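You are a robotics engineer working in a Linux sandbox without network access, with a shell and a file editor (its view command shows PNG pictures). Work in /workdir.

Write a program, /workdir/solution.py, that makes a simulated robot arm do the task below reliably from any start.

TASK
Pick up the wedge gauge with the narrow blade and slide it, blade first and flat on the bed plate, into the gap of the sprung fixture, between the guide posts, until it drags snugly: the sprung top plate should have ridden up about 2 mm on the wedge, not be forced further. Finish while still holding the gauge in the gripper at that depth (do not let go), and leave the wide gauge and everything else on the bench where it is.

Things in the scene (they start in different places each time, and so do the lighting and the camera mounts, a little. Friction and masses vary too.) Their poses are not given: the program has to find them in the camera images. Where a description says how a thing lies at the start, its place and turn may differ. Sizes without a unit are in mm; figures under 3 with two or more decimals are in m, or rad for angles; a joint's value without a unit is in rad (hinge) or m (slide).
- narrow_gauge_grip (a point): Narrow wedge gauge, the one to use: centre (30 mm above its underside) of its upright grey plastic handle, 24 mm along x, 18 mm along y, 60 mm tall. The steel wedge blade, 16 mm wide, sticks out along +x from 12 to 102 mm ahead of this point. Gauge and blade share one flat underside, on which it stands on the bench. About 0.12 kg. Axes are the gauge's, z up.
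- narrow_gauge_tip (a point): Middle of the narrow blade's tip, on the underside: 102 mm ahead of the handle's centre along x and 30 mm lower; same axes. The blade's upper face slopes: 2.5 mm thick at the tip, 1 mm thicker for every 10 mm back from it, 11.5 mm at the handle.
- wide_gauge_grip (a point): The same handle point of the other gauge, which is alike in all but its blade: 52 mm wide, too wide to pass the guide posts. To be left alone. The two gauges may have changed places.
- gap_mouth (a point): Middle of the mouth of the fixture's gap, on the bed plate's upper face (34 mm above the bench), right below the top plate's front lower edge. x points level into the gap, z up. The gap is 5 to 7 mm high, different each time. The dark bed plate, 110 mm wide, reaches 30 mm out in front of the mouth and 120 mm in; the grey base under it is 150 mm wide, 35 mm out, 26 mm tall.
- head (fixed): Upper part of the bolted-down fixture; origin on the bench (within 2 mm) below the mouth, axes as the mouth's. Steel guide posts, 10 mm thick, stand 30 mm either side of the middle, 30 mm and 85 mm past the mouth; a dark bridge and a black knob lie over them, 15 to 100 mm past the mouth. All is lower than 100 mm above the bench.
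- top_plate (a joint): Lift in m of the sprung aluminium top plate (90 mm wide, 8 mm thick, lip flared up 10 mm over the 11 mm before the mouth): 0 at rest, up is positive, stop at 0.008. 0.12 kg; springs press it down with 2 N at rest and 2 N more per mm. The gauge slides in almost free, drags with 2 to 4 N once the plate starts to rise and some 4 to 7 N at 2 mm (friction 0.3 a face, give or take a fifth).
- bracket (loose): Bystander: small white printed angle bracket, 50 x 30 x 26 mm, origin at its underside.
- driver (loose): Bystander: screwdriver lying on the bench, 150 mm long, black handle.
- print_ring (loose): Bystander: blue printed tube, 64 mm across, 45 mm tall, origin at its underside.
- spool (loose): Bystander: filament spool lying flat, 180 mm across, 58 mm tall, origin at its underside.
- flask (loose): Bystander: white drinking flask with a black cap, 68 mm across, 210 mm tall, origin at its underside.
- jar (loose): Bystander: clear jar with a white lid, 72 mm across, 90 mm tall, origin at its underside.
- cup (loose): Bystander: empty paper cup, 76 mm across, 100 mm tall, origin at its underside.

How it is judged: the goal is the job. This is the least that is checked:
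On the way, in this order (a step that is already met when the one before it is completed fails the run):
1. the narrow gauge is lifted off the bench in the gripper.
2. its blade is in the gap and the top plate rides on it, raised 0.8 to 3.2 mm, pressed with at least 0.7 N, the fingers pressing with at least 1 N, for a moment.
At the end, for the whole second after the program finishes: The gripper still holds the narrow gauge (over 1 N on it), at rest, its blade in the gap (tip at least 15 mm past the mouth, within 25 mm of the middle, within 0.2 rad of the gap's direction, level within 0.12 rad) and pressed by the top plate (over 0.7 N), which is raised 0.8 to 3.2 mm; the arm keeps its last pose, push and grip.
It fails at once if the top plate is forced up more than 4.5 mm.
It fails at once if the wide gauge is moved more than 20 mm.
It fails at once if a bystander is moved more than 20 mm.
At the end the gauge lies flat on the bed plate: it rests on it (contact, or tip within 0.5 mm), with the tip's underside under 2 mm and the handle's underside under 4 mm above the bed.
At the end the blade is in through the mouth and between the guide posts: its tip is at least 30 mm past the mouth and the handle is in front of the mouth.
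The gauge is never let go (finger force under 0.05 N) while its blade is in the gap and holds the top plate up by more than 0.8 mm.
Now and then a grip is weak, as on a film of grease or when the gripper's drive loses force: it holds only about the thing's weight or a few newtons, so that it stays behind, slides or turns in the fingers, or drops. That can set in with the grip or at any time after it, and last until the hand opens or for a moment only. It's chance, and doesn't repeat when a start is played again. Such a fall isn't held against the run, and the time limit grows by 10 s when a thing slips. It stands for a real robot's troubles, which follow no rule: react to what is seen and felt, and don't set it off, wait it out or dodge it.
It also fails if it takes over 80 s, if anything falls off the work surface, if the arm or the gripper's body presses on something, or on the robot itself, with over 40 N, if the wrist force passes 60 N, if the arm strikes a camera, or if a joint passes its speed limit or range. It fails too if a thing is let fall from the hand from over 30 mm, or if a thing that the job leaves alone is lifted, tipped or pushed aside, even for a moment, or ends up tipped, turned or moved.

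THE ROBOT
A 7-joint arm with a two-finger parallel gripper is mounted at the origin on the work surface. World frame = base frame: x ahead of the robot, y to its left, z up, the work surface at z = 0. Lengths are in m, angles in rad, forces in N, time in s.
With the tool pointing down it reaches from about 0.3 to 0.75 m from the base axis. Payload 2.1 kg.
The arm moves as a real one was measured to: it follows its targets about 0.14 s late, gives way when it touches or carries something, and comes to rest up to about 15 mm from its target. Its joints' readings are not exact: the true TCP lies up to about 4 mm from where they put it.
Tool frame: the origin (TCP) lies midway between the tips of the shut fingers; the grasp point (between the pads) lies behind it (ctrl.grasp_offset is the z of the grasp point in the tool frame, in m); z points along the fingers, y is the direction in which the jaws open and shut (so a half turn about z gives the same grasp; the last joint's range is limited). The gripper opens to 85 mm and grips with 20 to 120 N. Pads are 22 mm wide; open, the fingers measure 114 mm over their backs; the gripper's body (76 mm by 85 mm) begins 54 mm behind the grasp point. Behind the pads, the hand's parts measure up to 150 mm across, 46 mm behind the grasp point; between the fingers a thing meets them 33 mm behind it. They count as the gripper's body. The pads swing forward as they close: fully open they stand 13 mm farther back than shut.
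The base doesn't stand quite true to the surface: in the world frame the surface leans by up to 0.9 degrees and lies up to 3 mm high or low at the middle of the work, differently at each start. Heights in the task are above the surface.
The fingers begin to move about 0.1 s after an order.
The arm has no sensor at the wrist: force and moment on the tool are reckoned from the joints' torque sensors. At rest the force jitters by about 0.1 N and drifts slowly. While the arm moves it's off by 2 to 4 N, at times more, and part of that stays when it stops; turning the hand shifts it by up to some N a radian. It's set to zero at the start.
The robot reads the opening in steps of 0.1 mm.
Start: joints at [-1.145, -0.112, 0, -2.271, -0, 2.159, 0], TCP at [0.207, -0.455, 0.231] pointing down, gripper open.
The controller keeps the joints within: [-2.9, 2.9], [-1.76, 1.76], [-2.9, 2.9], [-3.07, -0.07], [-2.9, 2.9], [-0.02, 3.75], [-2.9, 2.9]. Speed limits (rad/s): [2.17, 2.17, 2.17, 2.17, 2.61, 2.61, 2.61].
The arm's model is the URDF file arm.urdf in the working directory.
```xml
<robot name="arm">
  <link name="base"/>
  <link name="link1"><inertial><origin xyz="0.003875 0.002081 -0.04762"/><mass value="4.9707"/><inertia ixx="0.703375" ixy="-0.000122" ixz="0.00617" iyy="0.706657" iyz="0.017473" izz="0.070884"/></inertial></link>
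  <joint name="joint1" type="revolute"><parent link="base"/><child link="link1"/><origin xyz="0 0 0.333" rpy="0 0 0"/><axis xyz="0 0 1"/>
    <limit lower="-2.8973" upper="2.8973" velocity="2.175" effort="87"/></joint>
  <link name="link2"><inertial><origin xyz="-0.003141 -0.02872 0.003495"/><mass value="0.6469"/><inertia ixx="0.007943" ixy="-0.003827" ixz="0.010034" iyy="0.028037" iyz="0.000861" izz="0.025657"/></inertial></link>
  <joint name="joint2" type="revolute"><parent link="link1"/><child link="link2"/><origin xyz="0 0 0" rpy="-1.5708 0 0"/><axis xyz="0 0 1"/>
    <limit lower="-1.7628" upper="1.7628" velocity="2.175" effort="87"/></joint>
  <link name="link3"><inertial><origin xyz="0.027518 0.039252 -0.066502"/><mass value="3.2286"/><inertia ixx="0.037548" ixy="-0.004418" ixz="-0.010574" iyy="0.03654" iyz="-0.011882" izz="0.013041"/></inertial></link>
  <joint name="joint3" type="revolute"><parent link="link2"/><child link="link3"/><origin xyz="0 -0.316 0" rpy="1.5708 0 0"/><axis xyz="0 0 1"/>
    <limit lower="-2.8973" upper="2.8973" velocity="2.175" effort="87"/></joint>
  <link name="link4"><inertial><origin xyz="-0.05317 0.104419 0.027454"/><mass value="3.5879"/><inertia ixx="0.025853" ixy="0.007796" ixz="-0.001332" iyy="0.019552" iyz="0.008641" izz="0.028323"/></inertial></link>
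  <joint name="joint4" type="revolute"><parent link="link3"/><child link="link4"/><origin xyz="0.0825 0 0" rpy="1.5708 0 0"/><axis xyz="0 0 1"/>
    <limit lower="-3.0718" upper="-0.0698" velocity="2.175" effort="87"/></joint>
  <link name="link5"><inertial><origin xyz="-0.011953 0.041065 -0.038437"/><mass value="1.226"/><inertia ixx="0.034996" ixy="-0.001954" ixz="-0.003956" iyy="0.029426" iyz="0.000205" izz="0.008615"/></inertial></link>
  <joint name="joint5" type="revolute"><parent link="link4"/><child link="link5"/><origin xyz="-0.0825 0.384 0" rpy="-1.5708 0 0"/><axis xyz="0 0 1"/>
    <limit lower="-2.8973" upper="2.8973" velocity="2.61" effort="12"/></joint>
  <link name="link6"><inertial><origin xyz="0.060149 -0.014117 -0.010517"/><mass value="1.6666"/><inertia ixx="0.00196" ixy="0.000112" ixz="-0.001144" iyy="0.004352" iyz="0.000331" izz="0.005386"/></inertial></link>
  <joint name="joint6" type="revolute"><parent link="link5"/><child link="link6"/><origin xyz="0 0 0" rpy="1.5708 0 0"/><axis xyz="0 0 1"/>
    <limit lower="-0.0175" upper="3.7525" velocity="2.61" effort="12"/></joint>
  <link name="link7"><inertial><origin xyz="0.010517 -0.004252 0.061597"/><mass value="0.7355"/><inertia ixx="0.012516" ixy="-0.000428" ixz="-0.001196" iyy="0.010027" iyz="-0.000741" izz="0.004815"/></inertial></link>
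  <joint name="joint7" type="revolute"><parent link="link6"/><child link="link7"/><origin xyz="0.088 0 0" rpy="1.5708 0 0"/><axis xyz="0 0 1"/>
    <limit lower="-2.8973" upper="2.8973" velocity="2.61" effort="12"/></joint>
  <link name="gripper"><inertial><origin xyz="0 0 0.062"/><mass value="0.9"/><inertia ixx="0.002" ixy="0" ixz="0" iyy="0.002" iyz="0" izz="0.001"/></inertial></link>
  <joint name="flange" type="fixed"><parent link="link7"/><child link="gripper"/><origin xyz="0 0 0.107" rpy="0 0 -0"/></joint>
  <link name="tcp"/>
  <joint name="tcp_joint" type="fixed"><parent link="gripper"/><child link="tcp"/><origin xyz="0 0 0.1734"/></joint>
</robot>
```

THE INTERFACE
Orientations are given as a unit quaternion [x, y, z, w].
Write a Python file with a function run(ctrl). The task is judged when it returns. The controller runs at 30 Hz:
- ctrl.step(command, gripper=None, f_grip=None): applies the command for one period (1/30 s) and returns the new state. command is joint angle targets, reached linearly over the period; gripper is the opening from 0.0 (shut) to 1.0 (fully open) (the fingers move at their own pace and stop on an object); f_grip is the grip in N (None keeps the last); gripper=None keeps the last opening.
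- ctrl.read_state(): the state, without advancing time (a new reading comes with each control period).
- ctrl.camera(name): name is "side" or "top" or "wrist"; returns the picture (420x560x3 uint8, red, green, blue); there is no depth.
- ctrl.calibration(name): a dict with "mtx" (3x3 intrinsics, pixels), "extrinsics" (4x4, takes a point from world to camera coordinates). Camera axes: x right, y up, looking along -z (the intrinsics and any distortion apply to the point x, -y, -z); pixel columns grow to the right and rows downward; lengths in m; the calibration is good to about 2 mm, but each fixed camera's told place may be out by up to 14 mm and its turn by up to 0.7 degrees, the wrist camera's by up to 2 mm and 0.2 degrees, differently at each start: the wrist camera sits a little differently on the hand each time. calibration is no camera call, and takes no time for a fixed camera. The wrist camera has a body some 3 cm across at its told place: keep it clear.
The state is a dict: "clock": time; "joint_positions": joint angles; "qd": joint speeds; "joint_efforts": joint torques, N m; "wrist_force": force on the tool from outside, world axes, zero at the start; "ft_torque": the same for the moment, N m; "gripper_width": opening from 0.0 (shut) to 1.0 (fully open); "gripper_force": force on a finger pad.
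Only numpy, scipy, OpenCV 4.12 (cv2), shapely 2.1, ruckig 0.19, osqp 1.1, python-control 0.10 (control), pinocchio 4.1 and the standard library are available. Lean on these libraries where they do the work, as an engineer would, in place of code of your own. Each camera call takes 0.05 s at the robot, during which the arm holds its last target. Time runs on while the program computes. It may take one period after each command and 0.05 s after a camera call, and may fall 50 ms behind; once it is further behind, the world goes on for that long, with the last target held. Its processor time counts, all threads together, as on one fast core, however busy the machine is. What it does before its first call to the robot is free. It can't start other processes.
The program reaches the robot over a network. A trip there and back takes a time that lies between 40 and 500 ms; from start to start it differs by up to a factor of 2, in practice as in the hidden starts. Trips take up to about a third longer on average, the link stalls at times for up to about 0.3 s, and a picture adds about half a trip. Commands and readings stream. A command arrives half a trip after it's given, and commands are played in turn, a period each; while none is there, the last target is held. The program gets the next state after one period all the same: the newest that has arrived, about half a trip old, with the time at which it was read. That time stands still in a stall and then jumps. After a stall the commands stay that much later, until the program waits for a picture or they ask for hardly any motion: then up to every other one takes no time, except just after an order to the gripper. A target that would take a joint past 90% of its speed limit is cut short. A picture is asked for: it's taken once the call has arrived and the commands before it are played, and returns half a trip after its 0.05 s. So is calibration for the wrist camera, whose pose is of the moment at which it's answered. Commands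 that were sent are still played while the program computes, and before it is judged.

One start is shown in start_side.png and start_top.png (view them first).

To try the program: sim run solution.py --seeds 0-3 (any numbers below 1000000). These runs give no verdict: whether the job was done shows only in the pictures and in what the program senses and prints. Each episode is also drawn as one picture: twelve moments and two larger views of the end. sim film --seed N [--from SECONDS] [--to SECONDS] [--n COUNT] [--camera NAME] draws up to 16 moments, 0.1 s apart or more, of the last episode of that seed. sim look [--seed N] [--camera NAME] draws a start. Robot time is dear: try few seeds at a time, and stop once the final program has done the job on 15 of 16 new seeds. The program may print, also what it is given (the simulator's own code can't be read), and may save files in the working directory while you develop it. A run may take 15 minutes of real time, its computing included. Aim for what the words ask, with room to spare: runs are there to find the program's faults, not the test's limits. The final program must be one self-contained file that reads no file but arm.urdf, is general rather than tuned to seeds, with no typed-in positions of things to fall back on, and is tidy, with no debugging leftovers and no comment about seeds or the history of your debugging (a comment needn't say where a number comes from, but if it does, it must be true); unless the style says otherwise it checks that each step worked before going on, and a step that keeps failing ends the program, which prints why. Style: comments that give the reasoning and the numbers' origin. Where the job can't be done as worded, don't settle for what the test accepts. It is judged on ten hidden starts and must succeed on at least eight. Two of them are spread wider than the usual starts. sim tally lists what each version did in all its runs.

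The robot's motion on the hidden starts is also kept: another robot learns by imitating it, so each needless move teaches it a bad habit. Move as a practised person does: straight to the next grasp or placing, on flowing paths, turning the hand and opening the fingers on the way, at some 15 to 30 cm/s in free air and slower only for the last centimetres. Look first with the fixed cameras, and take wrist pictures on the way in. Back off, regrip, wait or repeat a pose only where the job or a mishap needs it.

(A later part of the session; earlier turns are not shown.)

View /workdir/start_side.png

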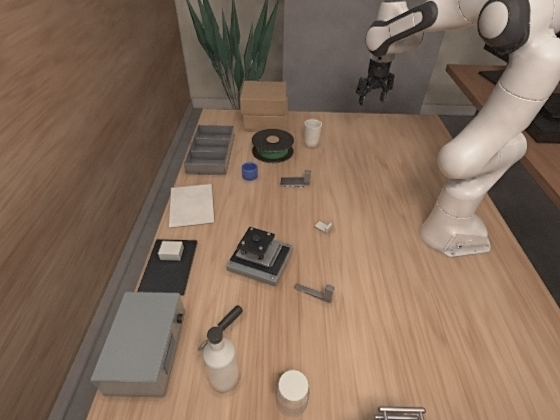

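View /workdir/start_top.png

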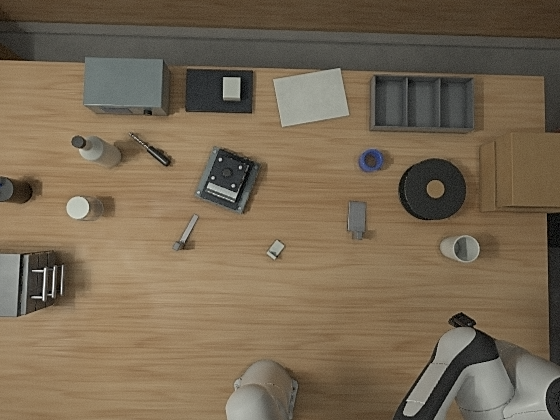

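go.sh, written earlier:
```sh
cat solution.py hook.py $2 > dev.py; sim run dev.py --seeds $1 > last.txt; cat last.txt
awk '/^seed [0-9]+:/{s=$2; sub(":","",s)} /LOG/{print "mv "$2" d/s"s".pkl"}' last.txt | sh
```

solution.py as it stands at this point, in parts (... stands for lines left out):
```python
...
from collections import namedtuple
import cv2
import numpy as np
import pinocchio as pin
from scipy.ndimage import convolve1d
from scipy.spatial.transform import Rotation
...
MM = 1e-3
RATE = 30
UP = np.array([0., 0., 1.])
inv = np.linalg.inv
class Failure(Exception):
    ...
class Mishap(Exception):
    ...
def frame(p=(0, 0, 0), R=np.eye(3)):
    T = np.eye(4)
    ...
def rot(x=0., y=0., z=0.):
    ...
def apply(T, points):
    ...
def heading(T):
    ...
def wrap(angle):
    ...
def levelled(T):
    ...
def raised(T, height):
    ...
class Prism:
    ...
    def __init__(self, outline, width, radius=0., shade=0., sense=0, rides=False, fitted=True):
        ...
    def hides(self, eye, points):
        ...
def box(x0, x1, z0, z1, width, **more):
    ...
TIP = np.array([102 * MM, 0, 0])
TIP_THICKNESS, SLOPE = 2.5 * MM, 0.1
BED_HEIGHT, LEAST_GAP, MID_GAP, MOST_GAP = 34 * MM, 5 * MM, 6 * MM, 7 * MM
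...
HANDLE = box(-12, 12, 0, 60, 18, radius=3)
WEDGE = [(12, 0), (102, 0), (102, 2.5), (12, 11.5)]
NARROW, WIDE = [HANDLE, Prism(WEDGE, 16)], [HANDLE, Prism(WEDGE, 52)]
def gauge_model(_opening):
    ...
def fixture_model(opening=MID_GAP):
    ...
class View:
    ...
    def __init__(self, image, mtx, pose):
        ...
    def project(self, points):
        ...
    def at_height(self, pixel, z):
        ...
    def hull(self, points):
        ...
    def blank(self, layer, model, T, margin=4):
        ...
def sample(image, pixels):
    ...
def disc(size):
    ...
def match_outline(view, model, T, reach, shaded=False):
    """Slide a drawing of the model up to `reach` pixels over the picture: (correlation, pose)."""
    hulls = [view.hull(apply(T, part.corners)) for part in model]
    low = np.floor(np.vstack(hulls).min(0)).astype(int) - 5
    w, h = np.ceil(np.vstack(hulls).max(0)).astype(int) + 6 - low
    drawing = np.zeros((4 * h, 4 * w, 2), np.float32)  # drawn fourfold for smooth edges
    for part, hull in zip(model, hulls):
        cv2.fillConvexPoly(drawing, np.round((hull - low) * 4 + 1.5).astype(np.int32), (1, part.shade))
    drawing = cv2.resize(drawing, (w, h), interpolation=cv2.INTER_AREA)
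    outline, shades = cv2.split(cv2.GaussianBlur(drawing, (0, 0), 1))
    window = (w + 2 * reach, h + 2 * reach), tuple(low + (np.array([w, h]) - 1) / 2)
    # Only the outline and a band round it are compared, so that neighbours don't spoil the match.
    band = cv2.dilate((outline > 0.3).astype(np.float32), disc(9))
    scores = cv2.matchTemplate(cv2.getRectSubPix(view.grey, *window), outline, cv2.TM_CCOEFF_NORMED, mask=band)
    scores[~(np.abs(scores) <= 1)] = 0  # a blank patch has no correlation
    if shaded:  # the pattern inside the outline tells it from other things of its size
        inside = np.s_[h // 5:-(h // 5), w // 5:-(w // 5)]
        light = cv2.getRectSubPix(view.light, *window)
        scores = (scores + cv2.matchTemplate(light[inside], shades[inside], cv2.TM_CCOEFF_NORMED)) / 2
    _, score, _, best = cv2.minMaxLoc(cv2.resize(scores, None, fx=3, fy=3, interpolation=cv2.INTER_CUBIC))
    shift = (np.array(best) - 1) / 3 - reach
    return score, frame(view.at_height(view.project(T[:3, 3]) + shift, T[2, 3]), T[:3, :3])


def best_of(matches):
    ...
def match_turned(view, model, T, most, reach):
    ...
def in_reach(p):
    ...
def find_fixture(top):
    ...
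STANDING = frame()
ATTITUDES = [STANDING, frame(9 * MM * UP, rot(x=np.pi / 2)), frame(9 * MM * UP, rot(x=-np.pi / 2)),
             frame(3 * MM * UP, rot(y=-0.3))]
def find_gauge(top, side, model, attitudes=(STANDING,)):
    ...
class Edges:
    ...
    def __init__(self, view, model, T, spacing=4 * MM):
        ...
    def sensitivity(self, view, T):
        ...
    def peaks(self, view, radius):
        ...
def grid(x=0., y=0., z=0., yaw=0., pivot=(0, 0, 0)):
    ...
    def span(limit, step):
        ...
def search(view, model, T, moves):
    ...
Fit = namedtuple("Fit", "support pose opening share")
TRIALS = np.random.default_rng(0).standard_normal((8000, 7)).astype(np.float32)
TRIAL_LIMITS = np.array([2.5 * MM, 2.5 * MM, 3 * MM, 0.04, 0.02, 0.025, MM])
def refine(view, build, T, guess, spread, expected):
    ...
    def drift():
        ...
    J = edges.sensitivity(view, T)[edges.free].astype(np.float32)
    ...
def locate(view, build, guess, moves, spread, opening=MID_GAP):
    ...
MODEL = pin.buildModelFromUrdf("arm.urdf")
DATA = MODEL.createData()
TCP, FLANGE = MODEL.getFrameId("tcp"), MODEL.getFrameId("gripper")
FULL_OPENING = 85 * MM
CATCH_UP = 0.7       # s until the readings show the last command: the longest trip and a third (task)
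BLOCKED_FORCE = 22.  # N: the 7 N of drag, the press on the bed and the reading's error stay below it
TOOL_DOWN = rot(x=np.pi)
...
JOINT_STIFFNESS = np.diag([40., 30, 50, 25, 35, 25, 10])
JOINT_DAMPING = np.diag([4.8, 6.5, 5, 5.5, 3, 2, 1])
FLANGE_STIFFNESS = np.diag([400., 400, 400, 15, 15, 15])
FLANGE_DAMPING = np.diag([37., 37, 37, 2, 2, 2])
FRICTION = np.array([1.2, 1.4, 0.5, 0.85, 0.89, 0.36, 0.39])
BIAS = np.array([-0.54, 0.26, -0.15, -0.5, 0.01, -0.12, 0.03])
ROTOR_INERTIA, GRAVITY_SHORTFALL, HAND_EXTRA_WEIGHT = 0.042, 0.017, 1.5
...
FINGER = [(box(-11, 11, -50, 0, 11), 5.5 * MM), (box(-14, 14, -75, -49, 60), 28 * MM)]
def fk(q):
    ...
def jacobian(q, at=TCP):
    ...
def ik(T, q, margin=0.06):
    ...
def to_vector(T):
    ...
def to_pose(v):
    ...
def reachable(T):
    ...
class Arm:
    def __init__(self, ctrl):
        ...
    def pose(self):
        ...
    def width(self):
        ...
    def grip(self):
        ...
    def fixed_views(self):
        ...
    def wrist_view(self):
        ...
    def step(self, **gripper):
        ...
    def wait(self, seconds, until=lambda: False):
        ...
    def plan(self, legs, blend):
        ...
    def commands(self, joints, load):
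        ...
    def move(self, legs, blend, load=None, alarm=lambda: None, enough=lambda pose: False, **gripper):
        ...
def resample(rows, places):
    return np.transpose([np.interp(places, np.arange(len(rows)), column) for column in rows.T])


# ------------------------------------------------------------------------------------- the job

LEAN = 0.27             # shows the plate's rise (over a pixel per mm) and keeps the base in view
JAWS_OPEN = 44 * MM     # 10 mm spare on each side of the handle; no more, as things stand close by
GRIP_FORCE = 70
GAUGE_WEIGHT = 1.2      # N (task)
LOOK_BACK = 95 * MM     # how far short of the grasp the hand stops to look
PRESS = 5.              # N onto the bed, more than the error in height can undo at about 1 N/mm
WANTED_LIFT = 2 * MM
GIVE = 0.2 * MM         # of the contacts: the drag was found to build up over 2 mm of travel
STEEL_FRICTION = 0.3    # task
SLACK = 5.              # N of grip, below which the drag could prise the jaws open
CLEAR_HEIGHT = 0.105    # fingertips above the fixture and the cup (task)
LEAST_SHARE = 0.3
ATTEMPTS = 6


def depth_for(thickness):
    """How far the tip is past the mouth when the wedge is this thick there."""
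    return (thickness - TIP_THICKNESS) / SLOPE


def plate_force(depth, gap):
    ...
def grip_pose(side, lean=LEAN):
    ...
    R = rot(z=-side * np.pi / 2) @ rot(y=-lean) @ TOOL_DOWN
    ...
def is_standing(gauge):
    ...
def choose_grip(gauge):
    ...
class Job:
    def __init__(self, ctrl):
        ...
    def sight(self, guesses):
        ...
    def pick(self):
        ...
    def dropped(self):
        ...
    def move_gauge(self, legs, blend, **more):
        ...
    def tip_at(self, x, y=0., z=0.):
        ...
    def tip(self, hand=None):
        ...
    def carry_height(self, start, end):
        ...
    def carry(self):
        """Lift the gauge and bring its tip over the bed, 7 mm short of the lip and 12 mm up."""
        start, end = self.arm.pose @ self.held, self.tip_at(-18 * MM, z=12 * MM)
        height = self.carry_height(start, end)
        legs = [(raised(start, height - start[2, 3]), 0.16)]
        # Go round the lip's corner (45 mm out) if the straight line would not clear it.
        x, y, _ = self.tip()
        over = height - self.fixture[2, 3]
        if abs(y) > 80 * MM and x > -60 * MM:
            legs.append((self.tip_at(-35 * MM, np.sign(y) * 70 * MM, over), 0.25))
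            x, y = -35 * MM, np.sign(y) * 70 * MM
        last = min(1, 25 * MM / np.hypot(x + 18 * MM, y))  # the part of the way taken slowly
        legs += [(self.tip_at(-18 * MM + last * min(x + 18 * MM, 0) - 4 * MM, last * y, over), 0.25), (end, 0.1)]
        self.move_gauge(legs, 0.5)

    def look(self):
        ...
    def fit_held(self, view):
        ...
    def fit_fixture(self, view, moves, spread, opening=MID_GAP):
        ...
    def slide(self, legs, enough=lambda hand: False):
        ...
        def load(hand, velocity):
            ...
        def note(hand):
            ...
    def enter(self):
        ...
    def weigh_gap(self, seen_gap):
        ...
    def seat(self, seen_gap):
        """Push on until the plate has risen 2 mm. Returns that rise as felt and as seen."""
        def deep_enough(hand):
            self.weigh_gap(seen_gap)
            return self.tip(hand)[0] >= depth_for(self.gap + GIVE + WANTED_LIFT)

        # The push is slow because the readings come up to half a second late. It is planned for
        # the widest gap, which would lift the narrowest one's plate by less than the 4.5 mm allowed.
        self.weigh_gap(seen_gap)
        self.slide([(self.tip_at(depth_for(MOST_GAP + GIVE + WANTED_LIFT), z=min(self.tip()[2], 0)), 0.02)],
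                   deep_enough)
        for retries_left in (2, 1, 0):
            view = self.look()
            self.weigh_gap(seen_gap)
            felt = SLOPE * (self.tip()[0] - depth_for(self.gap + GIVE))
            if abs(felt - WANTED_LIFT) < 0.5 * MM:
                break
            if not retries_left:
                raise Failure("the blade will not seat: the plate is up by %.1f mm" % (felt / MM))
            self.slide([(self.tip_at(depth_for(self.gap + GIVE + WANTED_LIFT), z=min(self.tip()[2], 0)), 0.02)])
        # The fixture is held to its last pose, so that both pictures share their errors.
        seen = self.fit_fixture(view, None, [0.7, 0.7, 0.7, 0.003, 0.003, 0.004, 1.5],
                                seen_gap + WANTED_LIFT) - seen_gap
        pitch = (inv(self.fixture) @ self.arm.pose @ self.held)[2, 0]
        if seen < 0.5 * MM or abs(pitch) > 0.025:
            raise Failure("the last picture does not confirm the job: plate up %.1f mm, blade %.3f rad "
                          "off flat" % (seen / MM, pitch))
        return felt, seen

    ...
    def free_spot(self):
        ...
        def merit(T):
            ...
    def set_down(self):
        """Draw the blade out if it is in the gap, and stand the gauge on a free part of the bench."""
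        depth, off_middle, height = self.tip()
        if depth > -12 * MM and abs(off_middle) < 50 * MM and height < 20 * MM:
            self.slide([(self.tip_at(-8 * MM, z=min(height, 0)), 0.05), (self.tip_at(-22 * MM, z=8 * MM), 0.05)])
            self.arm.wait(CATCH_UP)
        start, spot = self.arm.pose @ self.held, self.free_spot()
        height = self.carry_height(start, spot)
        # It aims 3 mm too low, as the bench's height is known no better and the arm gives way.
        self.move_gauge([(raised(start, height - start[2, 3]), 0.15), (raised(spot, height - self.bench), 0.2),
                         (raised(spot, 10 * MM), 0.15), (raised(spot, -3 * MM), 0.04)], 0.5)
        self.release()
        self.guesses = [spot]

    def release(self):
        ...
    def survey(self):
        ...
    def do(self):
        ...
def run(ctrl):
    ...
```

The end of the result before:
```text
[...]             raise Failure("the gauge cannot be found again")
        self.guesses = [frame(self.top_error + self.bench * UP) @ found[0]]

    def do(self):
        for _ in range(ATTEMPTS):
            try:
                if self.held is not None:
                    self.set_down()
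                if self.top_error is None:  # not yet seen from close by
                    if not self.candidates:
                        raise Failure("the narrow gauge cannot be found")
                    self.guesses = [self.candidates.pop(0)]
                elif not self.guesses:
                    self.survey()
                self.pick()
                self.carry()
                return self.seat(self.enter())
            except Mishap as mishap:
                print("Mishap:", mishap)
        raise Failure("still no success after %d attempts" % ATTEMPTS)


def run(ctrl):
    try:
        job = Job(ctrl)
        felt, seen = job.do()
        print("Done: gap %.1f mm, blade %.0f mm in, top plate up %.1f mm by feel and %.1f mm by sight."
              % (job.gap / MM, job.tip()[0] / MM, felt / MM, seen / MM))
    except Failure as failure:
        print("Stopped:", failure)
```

```bash
cd /workdir && python3 - <<'E'
s=open('solution.py').read()
for a,b in [
("GRIP_FORCE = 70\n","GRIP_FORCE = 70         # N: ten times the largest drag, which acts along the jaws' travel\n"),
("LEAST_SHARE = 0.3\n","LEAST_SHARE = 0.3       # of a model's edges; in strong glare true fits were seen to fall to 0.42\n"),
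("ATTEMPTS = 6\n","ATTEMPTS = 6            # about as many as the 80 s leave room for\n"),
]:
    assert s.count(a)==1; s=s.replace(a,b)
open('solution.py','w').write(s)
E
awk 'length>110{print FILENAME": "FNR": "length}' solution.py; python3 -m pyflakes solution.py 2>&1 | head; cat st_drop.py; cat go.sh; (cat st_drop.py; echo TICK=24) > a.py; sh go.sh 11 a.py | grep -v ' G [0-9]* share'
```

```text
solution.py: 198: 111
solution.py: 785: 113
solution.py: 910: 112
solution.py: 941: 113
solution.py: 946: 111

# staged: open the jaws briefly at a given tick of the carry
_carry=Job.carry;_n=[0]
def _cr(j):
    _n[0]+=1
    if _n[0]>1: return _carry(j)
    a=j.arm;k=[0];old=a.step
    def st(**g):
        k[0]+=1
        if k[0]==TICK: g=dict(gripper=.4)
        if k[0]==TICK+9: g=dict(gripper=0.)
        old(**g)
    a.step=st
    _carry(j)
    while k[0]<TICK+10:a.step()
Job.carry=_cr
cat solution.py hook.py $2 > dev.py; sim run dev.py --seeds $1 > last.txt; cat last.txt
awk '/^seed [0-9]+:/{s=$2; sub(":","",s)} /LOG/{print "mv "$2" d/s"s".pkl"}' last.txt | sh
seed 11: ran (40.23 s, 2.39 s of it while the program computed)
  peaks (forces smoothed over 0.04 s; joint_speed as a share of its limit): {'wrist_N': 6.61, 'joint_speed': 0.7}
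  printed:
    Mishap: the gauge slipped out of the fingers
    Mishap: the wrist camera does not find the gauge where it was expected
    Mishap: the gauge was not standing, and has to be stood up for a proper grip
      F 8 share 0.68 moved [ 1.2 -4.7 -1.4] [ 1. -6. -0.] open 4.30
        tip [-17.    3.9  12.8] [-4.  4.  3.] F [-0.7 -0.3  1.4] grip 69
      F 9 share 0.64 moved [ 0.1 -0.3  0. ] [-5. -2. -3.] open 4.87
        tip [25.6 -0.8 -0. ] [4. 2. 4.] F [-2.5  0.6  4.1] grip 69
      F 10 share 0.61 moved [ 0.2 -0.3 -0.5] [-3. -1.  2.] open 7.02
        tip [49.1 -1.2  0.7] [6. 1. 2.] F [-2.6  2.3  3.3] grip 69
    Done: gap 5.0 mm, blade 49 mm in, top plate up 2.3 mm by feel and 2.1 mm by sight.
    LOG d/r_f3d26a3c.pkl
seed 11 drawn, picture: /workdir/pics/film_35_11.png
1 run
```

```bash
cd /workdir && python3 - <<'E'
s=open('solution.py').read()
for a,b in [
("""    scores = cv2.matchTemplate(cv2.getRectSubPix(view.grey, *window), outline, cv2.TM_CCOEFF_NORMED, mask=band)
""","""    patch = cv2.getRectSubPix(view.grey, *window)
    scores = cv2.matchTemplate(patch, outline, cv2.TM_CCOEFF_NORMED, mask=band)
"""),
("""        legs += [(self.tip_at(-18 * MM + last * min(x + 18 * MM, 0) - 4 * MM, last * y, over), 0.25), (end, 0.1)]
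""","""        near = self.tip_at(-22 * MM + last * min(x + 18 * MM, 0), last * y, over)
        legs += [(near, 0.25), (end, 0.1)]
"""),
("""            self.slide([(self.tip_at(depth_for(self.gap + GIVE + WANTED_LIFT), z=min(self.tip()[2], 0)), 0.02)])
""","""            self.slide(push_for(self.gap))
"""),
("""        self.slide([(self.tip_at(depth_for(MOST_GAP + GIVE + WANTED_LIFT), z=min(self.tip()[2], 0)), 0.02)],
                   deep_enough)
""","""        self.slide(push_for(MOST_GAP), deep_enough)
"""),
("""        def deep_enough(hand):
""","""        def push_for(gap):
            return [(self.tip_at(depth_for(gap + GIVE + WANTED_LIFT), z=min(self.tip()[2], 0)), 0.02)]

        def deep_enough(hand):
"""),
("""            self.slide([(self.tip_at(-8 * MM, z=min(height, 0)), 0.05), (self.tip_at(-22 * MM, z=8 * MM), 0.05)])
""","""            self.slide([(self.tip_at(-8 * MM, z=min(height, 0)), 0.05),
                        (self.tip_at(-22 * MM, z=8 * MM), 0.05)])
"""),
("""        self.move_gauge([(raised(start, height - start[2, 3]), 0.15), (raised(spot, height - self.bench), 0.2),
""","""        self.move_gauge([(raised(start, height - start[2, 3]), 0.15),
                         (raised(spot, height - self.bench), 0.2),
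"""),
]:
    assert s.count(a)==1,a; s=s.replace(a,b)
open('solution.py','w').write(s)
E
awk 'length>110' solution.py; sim run solution.py --seeds 100-103
```

```text
seed 100: ran (15.51 s, 1.56 s of it while the program computed)
  peaks (forces smoothed over 0.04 s; joint_speed as a share of its limit): {'wrist_N': 8.85, 'joint_speed': 0.47}
  printed:
    Done: gap 6.4 mm, blade 60 mm in, top plate up 1.9 mm by feel and 1.9 mm by sight.
seed 101: ran (17.59 s, 1.74 s of it while the program computed)
  peaks (forces smoothed over 0.04 s; joint_speed as a share of its limit): {'wrist_N': 7.31, 'joint_speed': 0.41}
  printed:
    Done: gap 6.3 mm, blade 61 mm in, top plate up 2.1 mm by feel and 2.1 mm by sight.
seed 102: ran (18.31 s, 1.37 s of it while the program computed)
  peaks (forces smoothed over 0.04 s; joint_speed as a share of its limit): {'wrist_N': 8.04, 'joint_speed': 0.37}
  printed:
    Done: gap 6.4 mm, blade 63 mm in, top plate up 2.1 mm by feel and 2.2 mm by sight.
seed 103: ran (18.78 s, 1.72 s of it while the program computed)
  peaks (forces smoothed over 0.04 s; joint_speed as a share of its limit): {'wrist_N': 7.59, 'joint_speed': 0.34}
  printed:
    Done: gap 5.5 mm, blade 52 mm in, top plate up 2.0 mm by feel and 2.0 mm by sight.
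seed 100 drawn, picture: /workdir/pics/film_39_100.png
seed 101 drawn, picture: /workdir/pics/film_39_101.png
seed 102 drawn, picture: /workdir/pics/film_39_102.png
seed 103 drawn, picture: /workdir/pics/film_39_103.png
4 run
```

View /workdir/pics/film_39_100.png

View /workdir/pics/film_39_103.png

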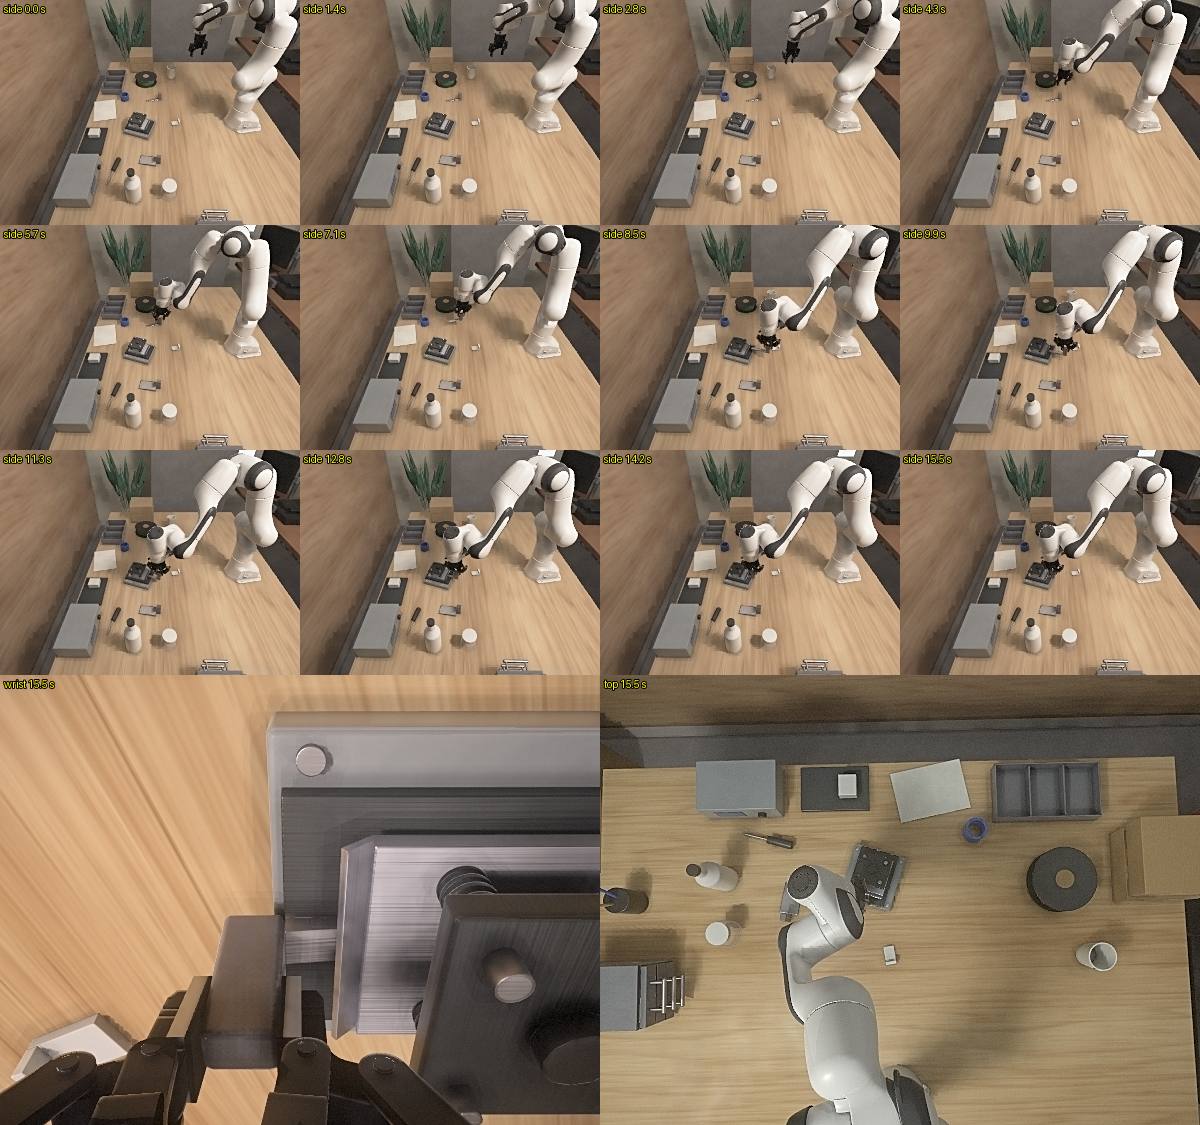

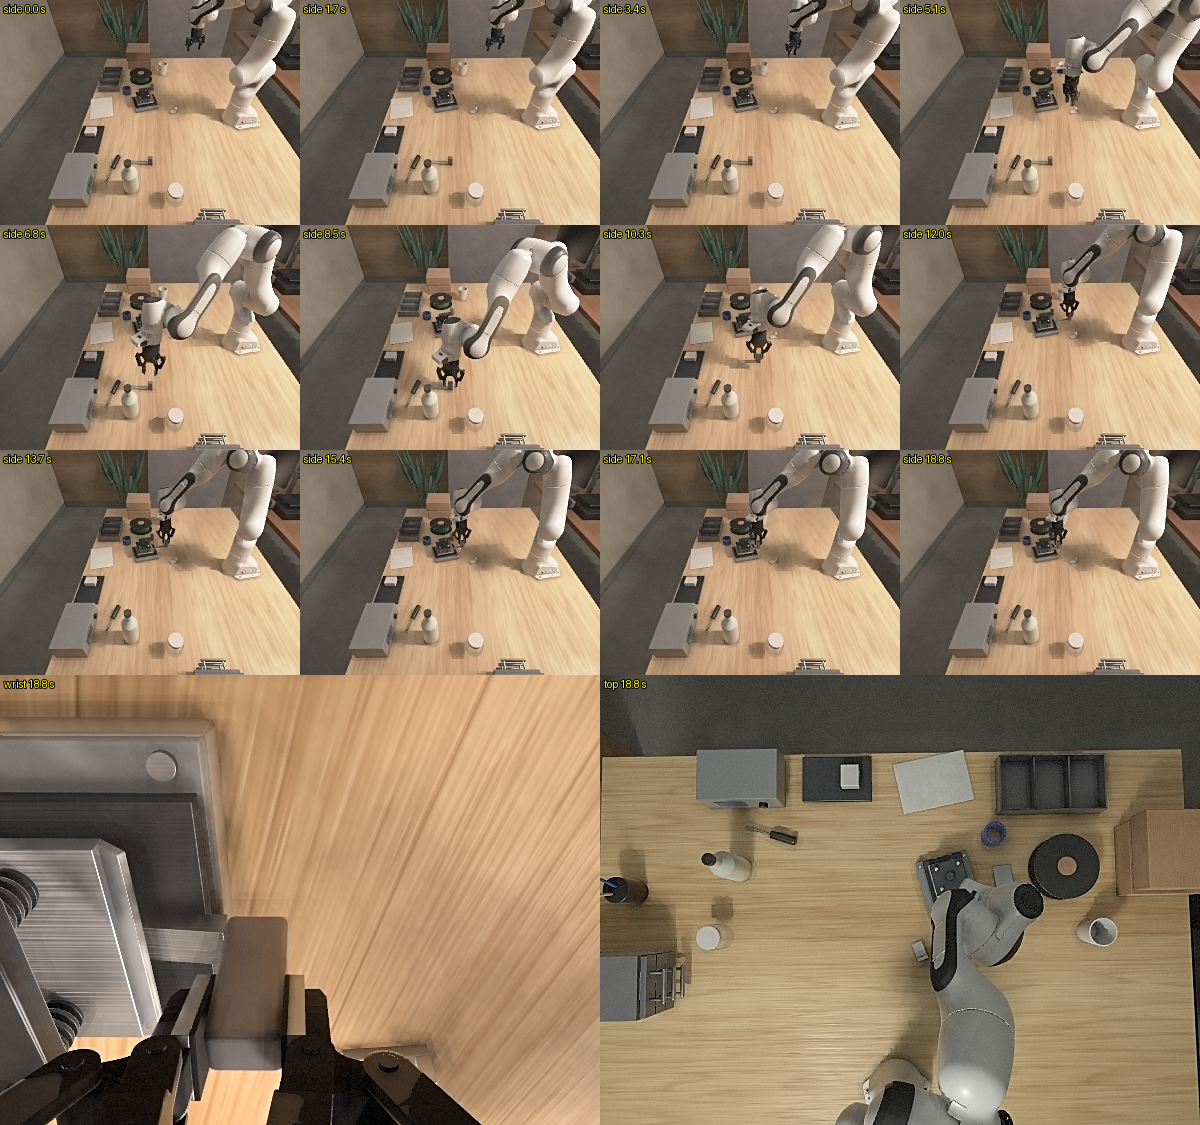

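```bash
cd /workdir && sim run solution.py --seeds 104-107
```

```text
seed 104: ran (16.27 s, 1.67 s of it while the program computed)
  peaks (forces smoothed over 0.04 s; joint_speed as a share of its limit): {'wrist_N': 6.87, 'joint_speed': 0.39}
  printed:
    Done: gap 6.3 mm, blade 61 mm in, top plate up 2.1 mm by feel and 2.5 mm by sight.
seed 105: ran (16.0 s, 1.51 s of it while the program computed)
  peaks (forces smoothed over 0.04 s; joint_speed as a share of its limit): {'wrist_N': 7.88, 'joint_speed': 0.6}
  printed:
    Done: gap 6.6 mm, blade 63 mm in, top plate up 2.0 mm by feel and 2.1 mm by sight.
seed 106: ran (16.03 s, 1.5 s of it while the program computed)
  peaks (forces smoothed over 0.04 s; joint_speed as a share of its limit): {'wrist_N': 7.46, 'joint_speed': 0.34}
  printed:
    Done: gap 5.5 mm, blade 54 mm in, top plate up 2.1 mm by feel and 2.2 mm by sight.
seed 107: ran (16.99 s, 1.56 s of it while the program computed)
  peaks (forces smoothed over 0.04 s; joint_speed as a share of its limit): {'wrist_N': 8.28, 'joint_speed': 0.38}
  printed:
    Done: gap 5.6 mm, blade 53 mm in, top plate up 1.9 mm by feel and 2.4 mm by sight.
seed 104 drawn, picture: /workdir/pics/film_43_104.png
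seed 105 drawn, picture: /workdir/pics/film_43_105.png
seed 106 drawn, picture: /workdir/pics/film_43_106.png
seed 107 drawn, picture: /workdir/pics/film_43_107.png
4 run
```

```bash
cd /workdir && sim run solution.py --seeds 108-111
```

```text
seed 108: ran (16.49 s, 1.72 s of it while the program computed)
  peaks (forces smoothed over 0.04 s; joint_speed as a share of its limit): {'wrist_N': 7.53, 'joint_speed': 0.4}
  printed:
    Done: gap 5.8 mm, blade 57 mm in, top plate up 2.2 mm by feel and 2.4 mm by sight.
seed 109: ran (15.07 s, 1.61 s of it while the program computed)
  peaks (forces smoothed over 0.04 s; joint_speed as a share of its limit): {'wrist_N': 8.56, 'joint_speed': 0.4}
  printed:
    Done: gap 5.1 mm, blade 49 mm in, top plate up 2.1 mm by feel and 2.0 mm by sight.
seed 110: ran (16.12 s, 1.52 s of it while the program computed)
  peaks (forces smoothed over 0.04 s; joint_speed as a share of its limit): {'wrist_N': 8.59, 'joint_speed': 0.32}
  printed:
    Done: gap 5.1 mm, blade 47 mm in, top plate up 1.9 mm by feel and 2.3 mm by sight.
seed 111: ran (18.32 s, 1.62 s of it while the program computed)
  peaks (forces smoothed over 0.04 s; joint_speed as a share of its limit): {'wrist_N': 7.12, 'joint_speed': 0.33}
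  printed:
    Done: gap 6.4 mm, blade 63 mm in, top plate up 2.1 mm by feel and 2.6 mm by sight.
seed 108 drawn, picture: /workdir/pics/film_47_108.png
seed 109 drawn, picture: /workdir/pics/film_47_109.png
seed 110 drawn, picture: /workdir/pics/film_47_110.png
seed 111 drawn, picture: /workdir/pics/film_47_111.png
4 run
```

```bash
cd /workdir && sim run solution.py --seeds 112-115
```

```text
seed 112: ran (17.22 s, 1.44 s of it while the program computed)
  peaks (forces smoothed over 0.04 s; joint_speed as a share of its limit): {'wrist_N': 8.01, 'joint_speed': 0.35}
  printed:
    Done: gap 6.6 mm, blade 66 mm in, top plate up 2.2 mm by feel and 2.9 mm by sight.
seed 113: ran (16.23 s, 1.57 s of it while the program computed)
  peaks (forces smoothed over 0.04 s; joint_speed as a share of its limit): {'wrist_N': 7.68, 'joint_speed': 0.36}
  printed:
    Done: gap 5.7 mm, blade 56 mm in, top plate up 2.2 mm by feel and 2.4 mm by sight.
seed 114: ran (17.62 s, 1.82 s of it while the program computed)
  peaks (forces smoothed over 0.04 s; joint_speed as a share of its limit): {'wrist_N': 6.71, 'joint_speed': 0.37}
  printed:
    Done: gap 5.7 mm, blade 57 mm in, top plate up 2.3 mm by feel and 2.6 mm by sight.
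seed 115: ran (16.47 s, 1.54 s of it while the program computed)
  peaks (forces smoothed over 0.04 s; joint_speed as a share of its limit): {'wrist_N': 6.99, 'joint_speed': 0.41}
  printed:
    Done: gap 5.8 mm, blade 57 mm in, top plate up 2.2 mm by feel and 2.4 mm by sight.
seed 112 drawn, picture: /workdir/pics/film_51_112.png
seed 113 drawn, picture: /workdir/pics/film_51_113.png
seed 114 drawn, picture: /workdir/pics/film_51_114.png
seed 115 drawn, picture: /workdir/pics/film_51_115.png
4 run
```

```bash
cd /workdir && sim tally | tail -15; python3 - <<'E'
import cv2,glob,numpy as np
W=[];D=[]
for s in range(100,116):
    im=cv2.imread(sorted(glob.glob(f'pics/film_*_{s}.png'))[-1])
    w=cv2.resize(im[675:,:600],(400,300),interpolation=cv2.INTER_AREA);cv2.putText(w,str(s),(330,22),0,.7,(0,255,0),2);W.append(w)
    a,b=im[:225,:300],im[450:675,900:1200]
    d=np.abs(cv2.GaussianBlur(a,(0,0),.7).astype(int)-cv2.GaussianBlur(b,(0,0),.7)).max(2)
    o=(a*.6).astype(np.uint8);o[d>22]=(0,0,255)
    o=cv2.resize(o[45:225,40:240],(400,360));cv2.putText(o,str(s),(5,22),0,.7,(0,255,0),2);D.append(o)
g=lambda L:np.vstack([np.hstack(L[i:i+4]) for i in range(0,16,4)])
cv2.imwrite('m.png',g(W));cv2.imwrite('m2.png',g(D))
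E
```

View /workdir/m.png

View /workdir/m2.png

```text
versions 1-4: 10 runs
version 5, dev.py: 6 runs, on seeds 1,6-10; peak wrist force 10 N, highest fall 0 mm, largest shift of a thing to be left alone 0 mm
version 6, dev.py: 1 runs, on seeds 7; peak wrist force 9 N, highest fall 0 mm, largest shift of a thing to be left alone 0 mm
version 7, dev.py: 1 runs, on seeds 11; peak wrist force 4 N, highest fall 38 mm, largest shift of a thing to be left alone 0 mm
version 8, dev.py: 1 runs, on seeds 12; peak wrist force 7 N, highest fall 15 mm, largest shift of a thing to be left alone 0 mm
version 9, dev.py: 1 runs, on seeds 13; peak wrist force 11 N, highest fall 0 mm, largest shift of a thing to be left alone 0 mm
version 10, dev.py: 1 runs, on seeds 11; peak wrist force 16 N, highest fall 39 mm, largest shift of a thing to be left alone 0 mm
version 11, dev.py: 2 runs, on seeds 15,17; peak wrist force 8 N, highest fall 39 mm, largest shift of a thing to be left alone 0 mm
version 12, dev.py: 1 runs, on seeds 11; peak wrist force 7 N, highest fall 39 mm, largest shift of a thing to be left alone 0 mm
version 13, dev.py: 4 runs, on seeds 7,14,32,46; peak wrist force 8 N, highest fall 0 mm, largest shift of a thing to be left alone 0 mm
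version 14, dev.py: 6 runs, on seeds 7-8,12,14,30,46; peak wrist force 9 N, highest fall 0 mm, largest shift of a thing to be left alone 0 mm
version 15, dev.py: 1 runs, on seeds 11; peak wrist force 7 N, highest fall 39 mm, largest shift of a thing to be left alone 0 mm
version 16, solution.py as it stands: 16 runs, on seeds 100-115; peak wrist force 9 N, highest fall 0 mm, largest shift of a thing to be left alone 0 mm
```

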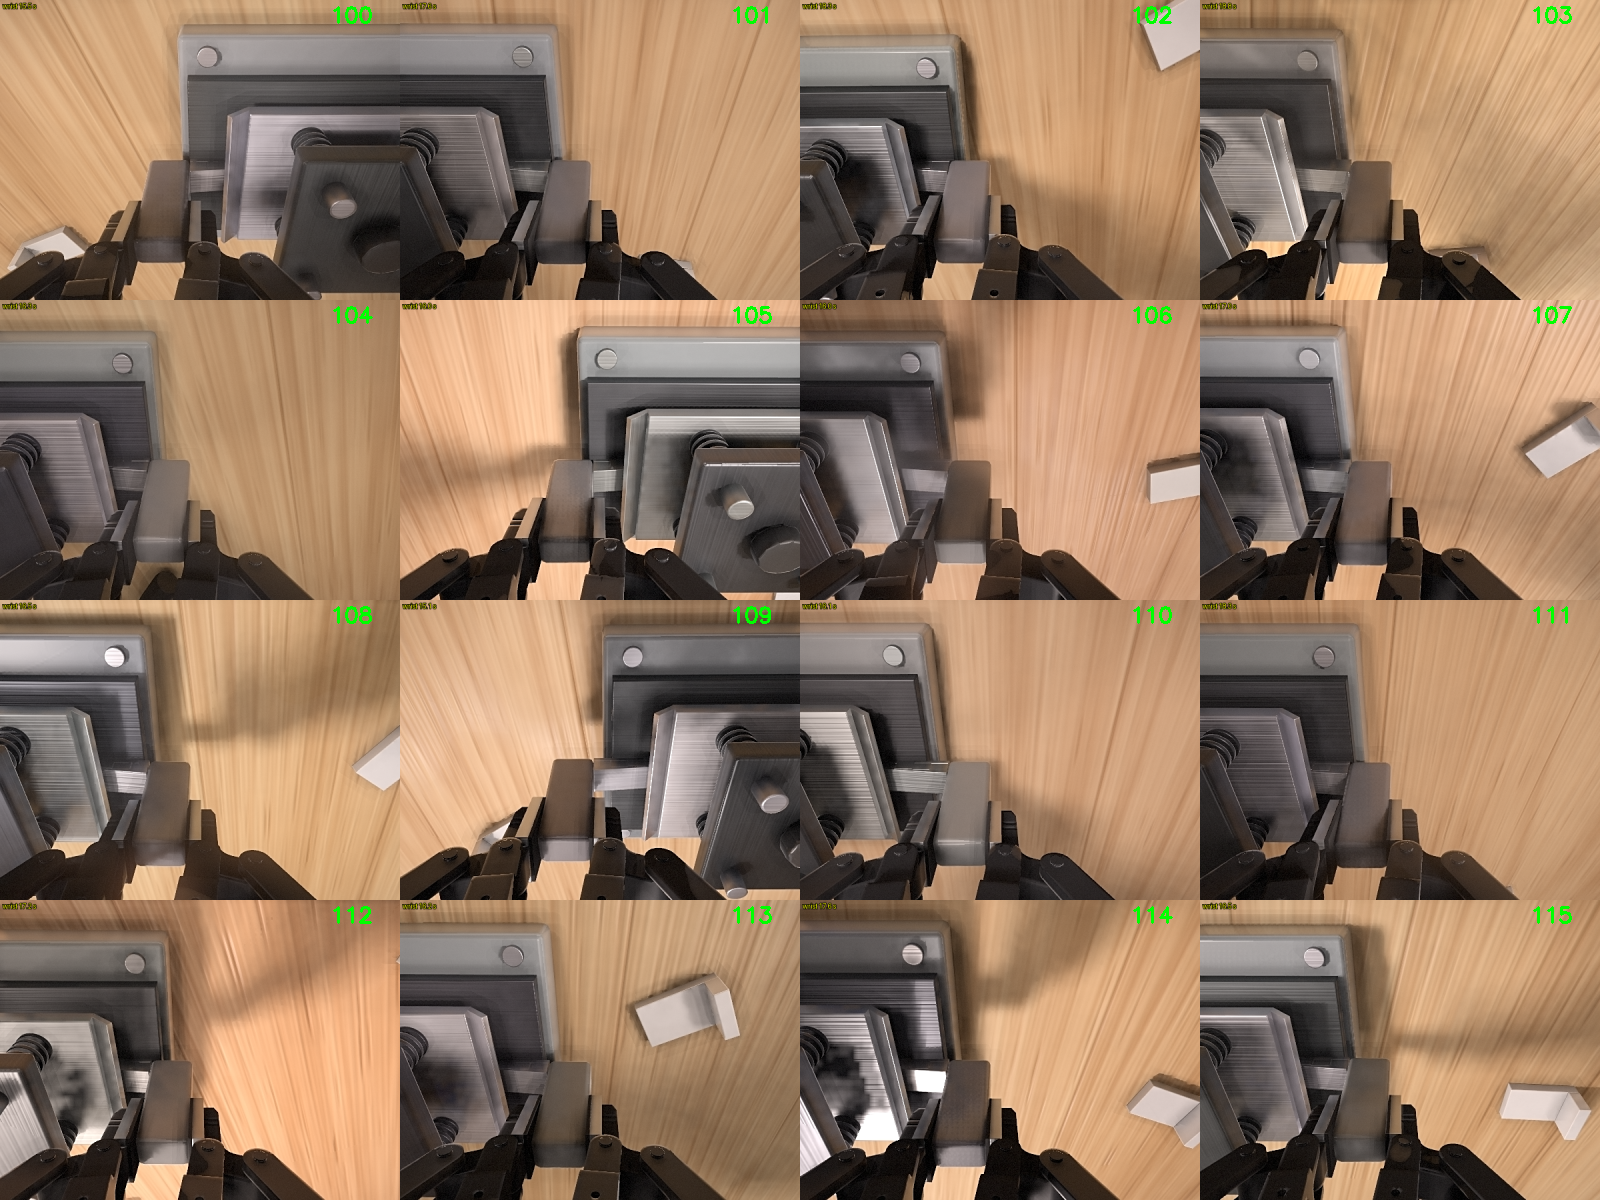

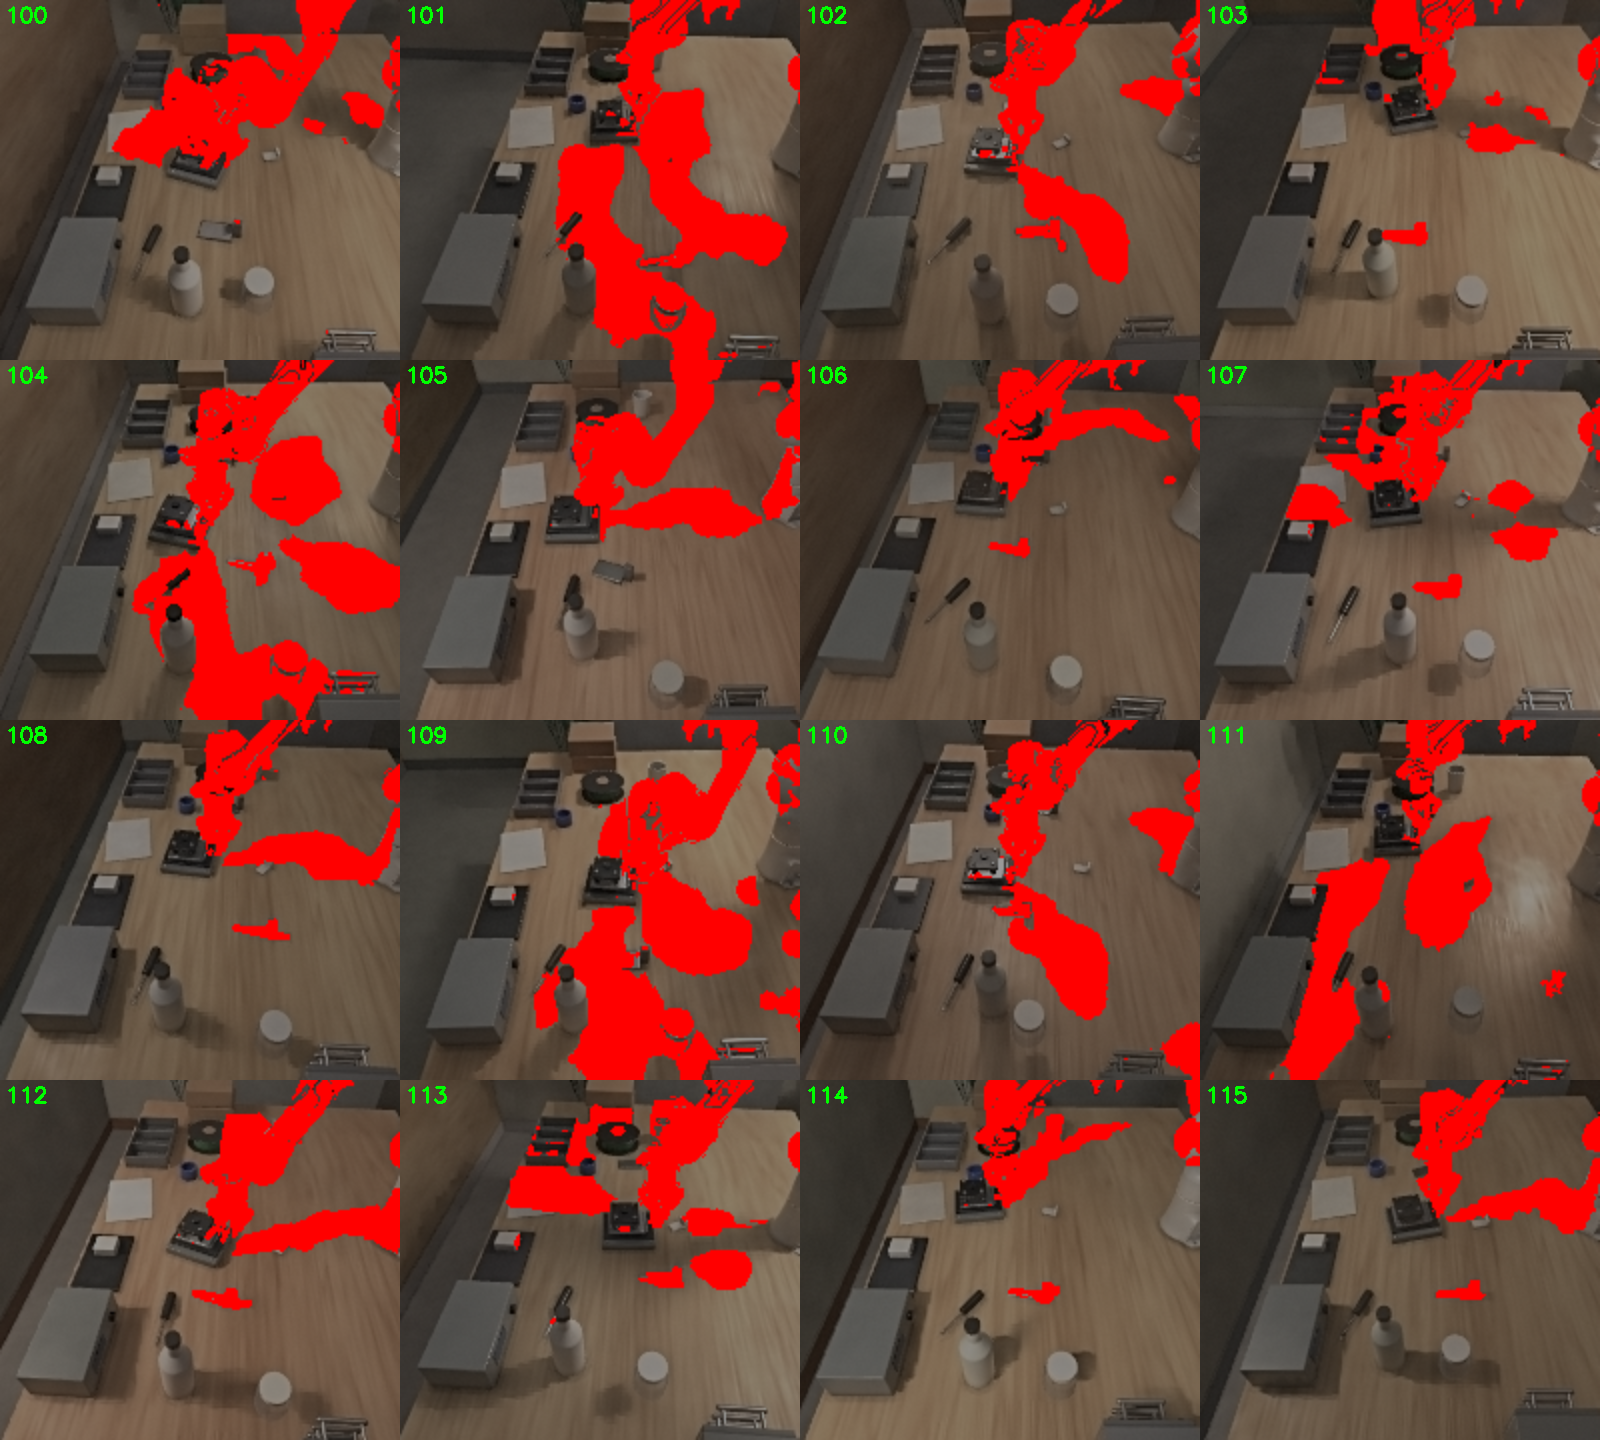

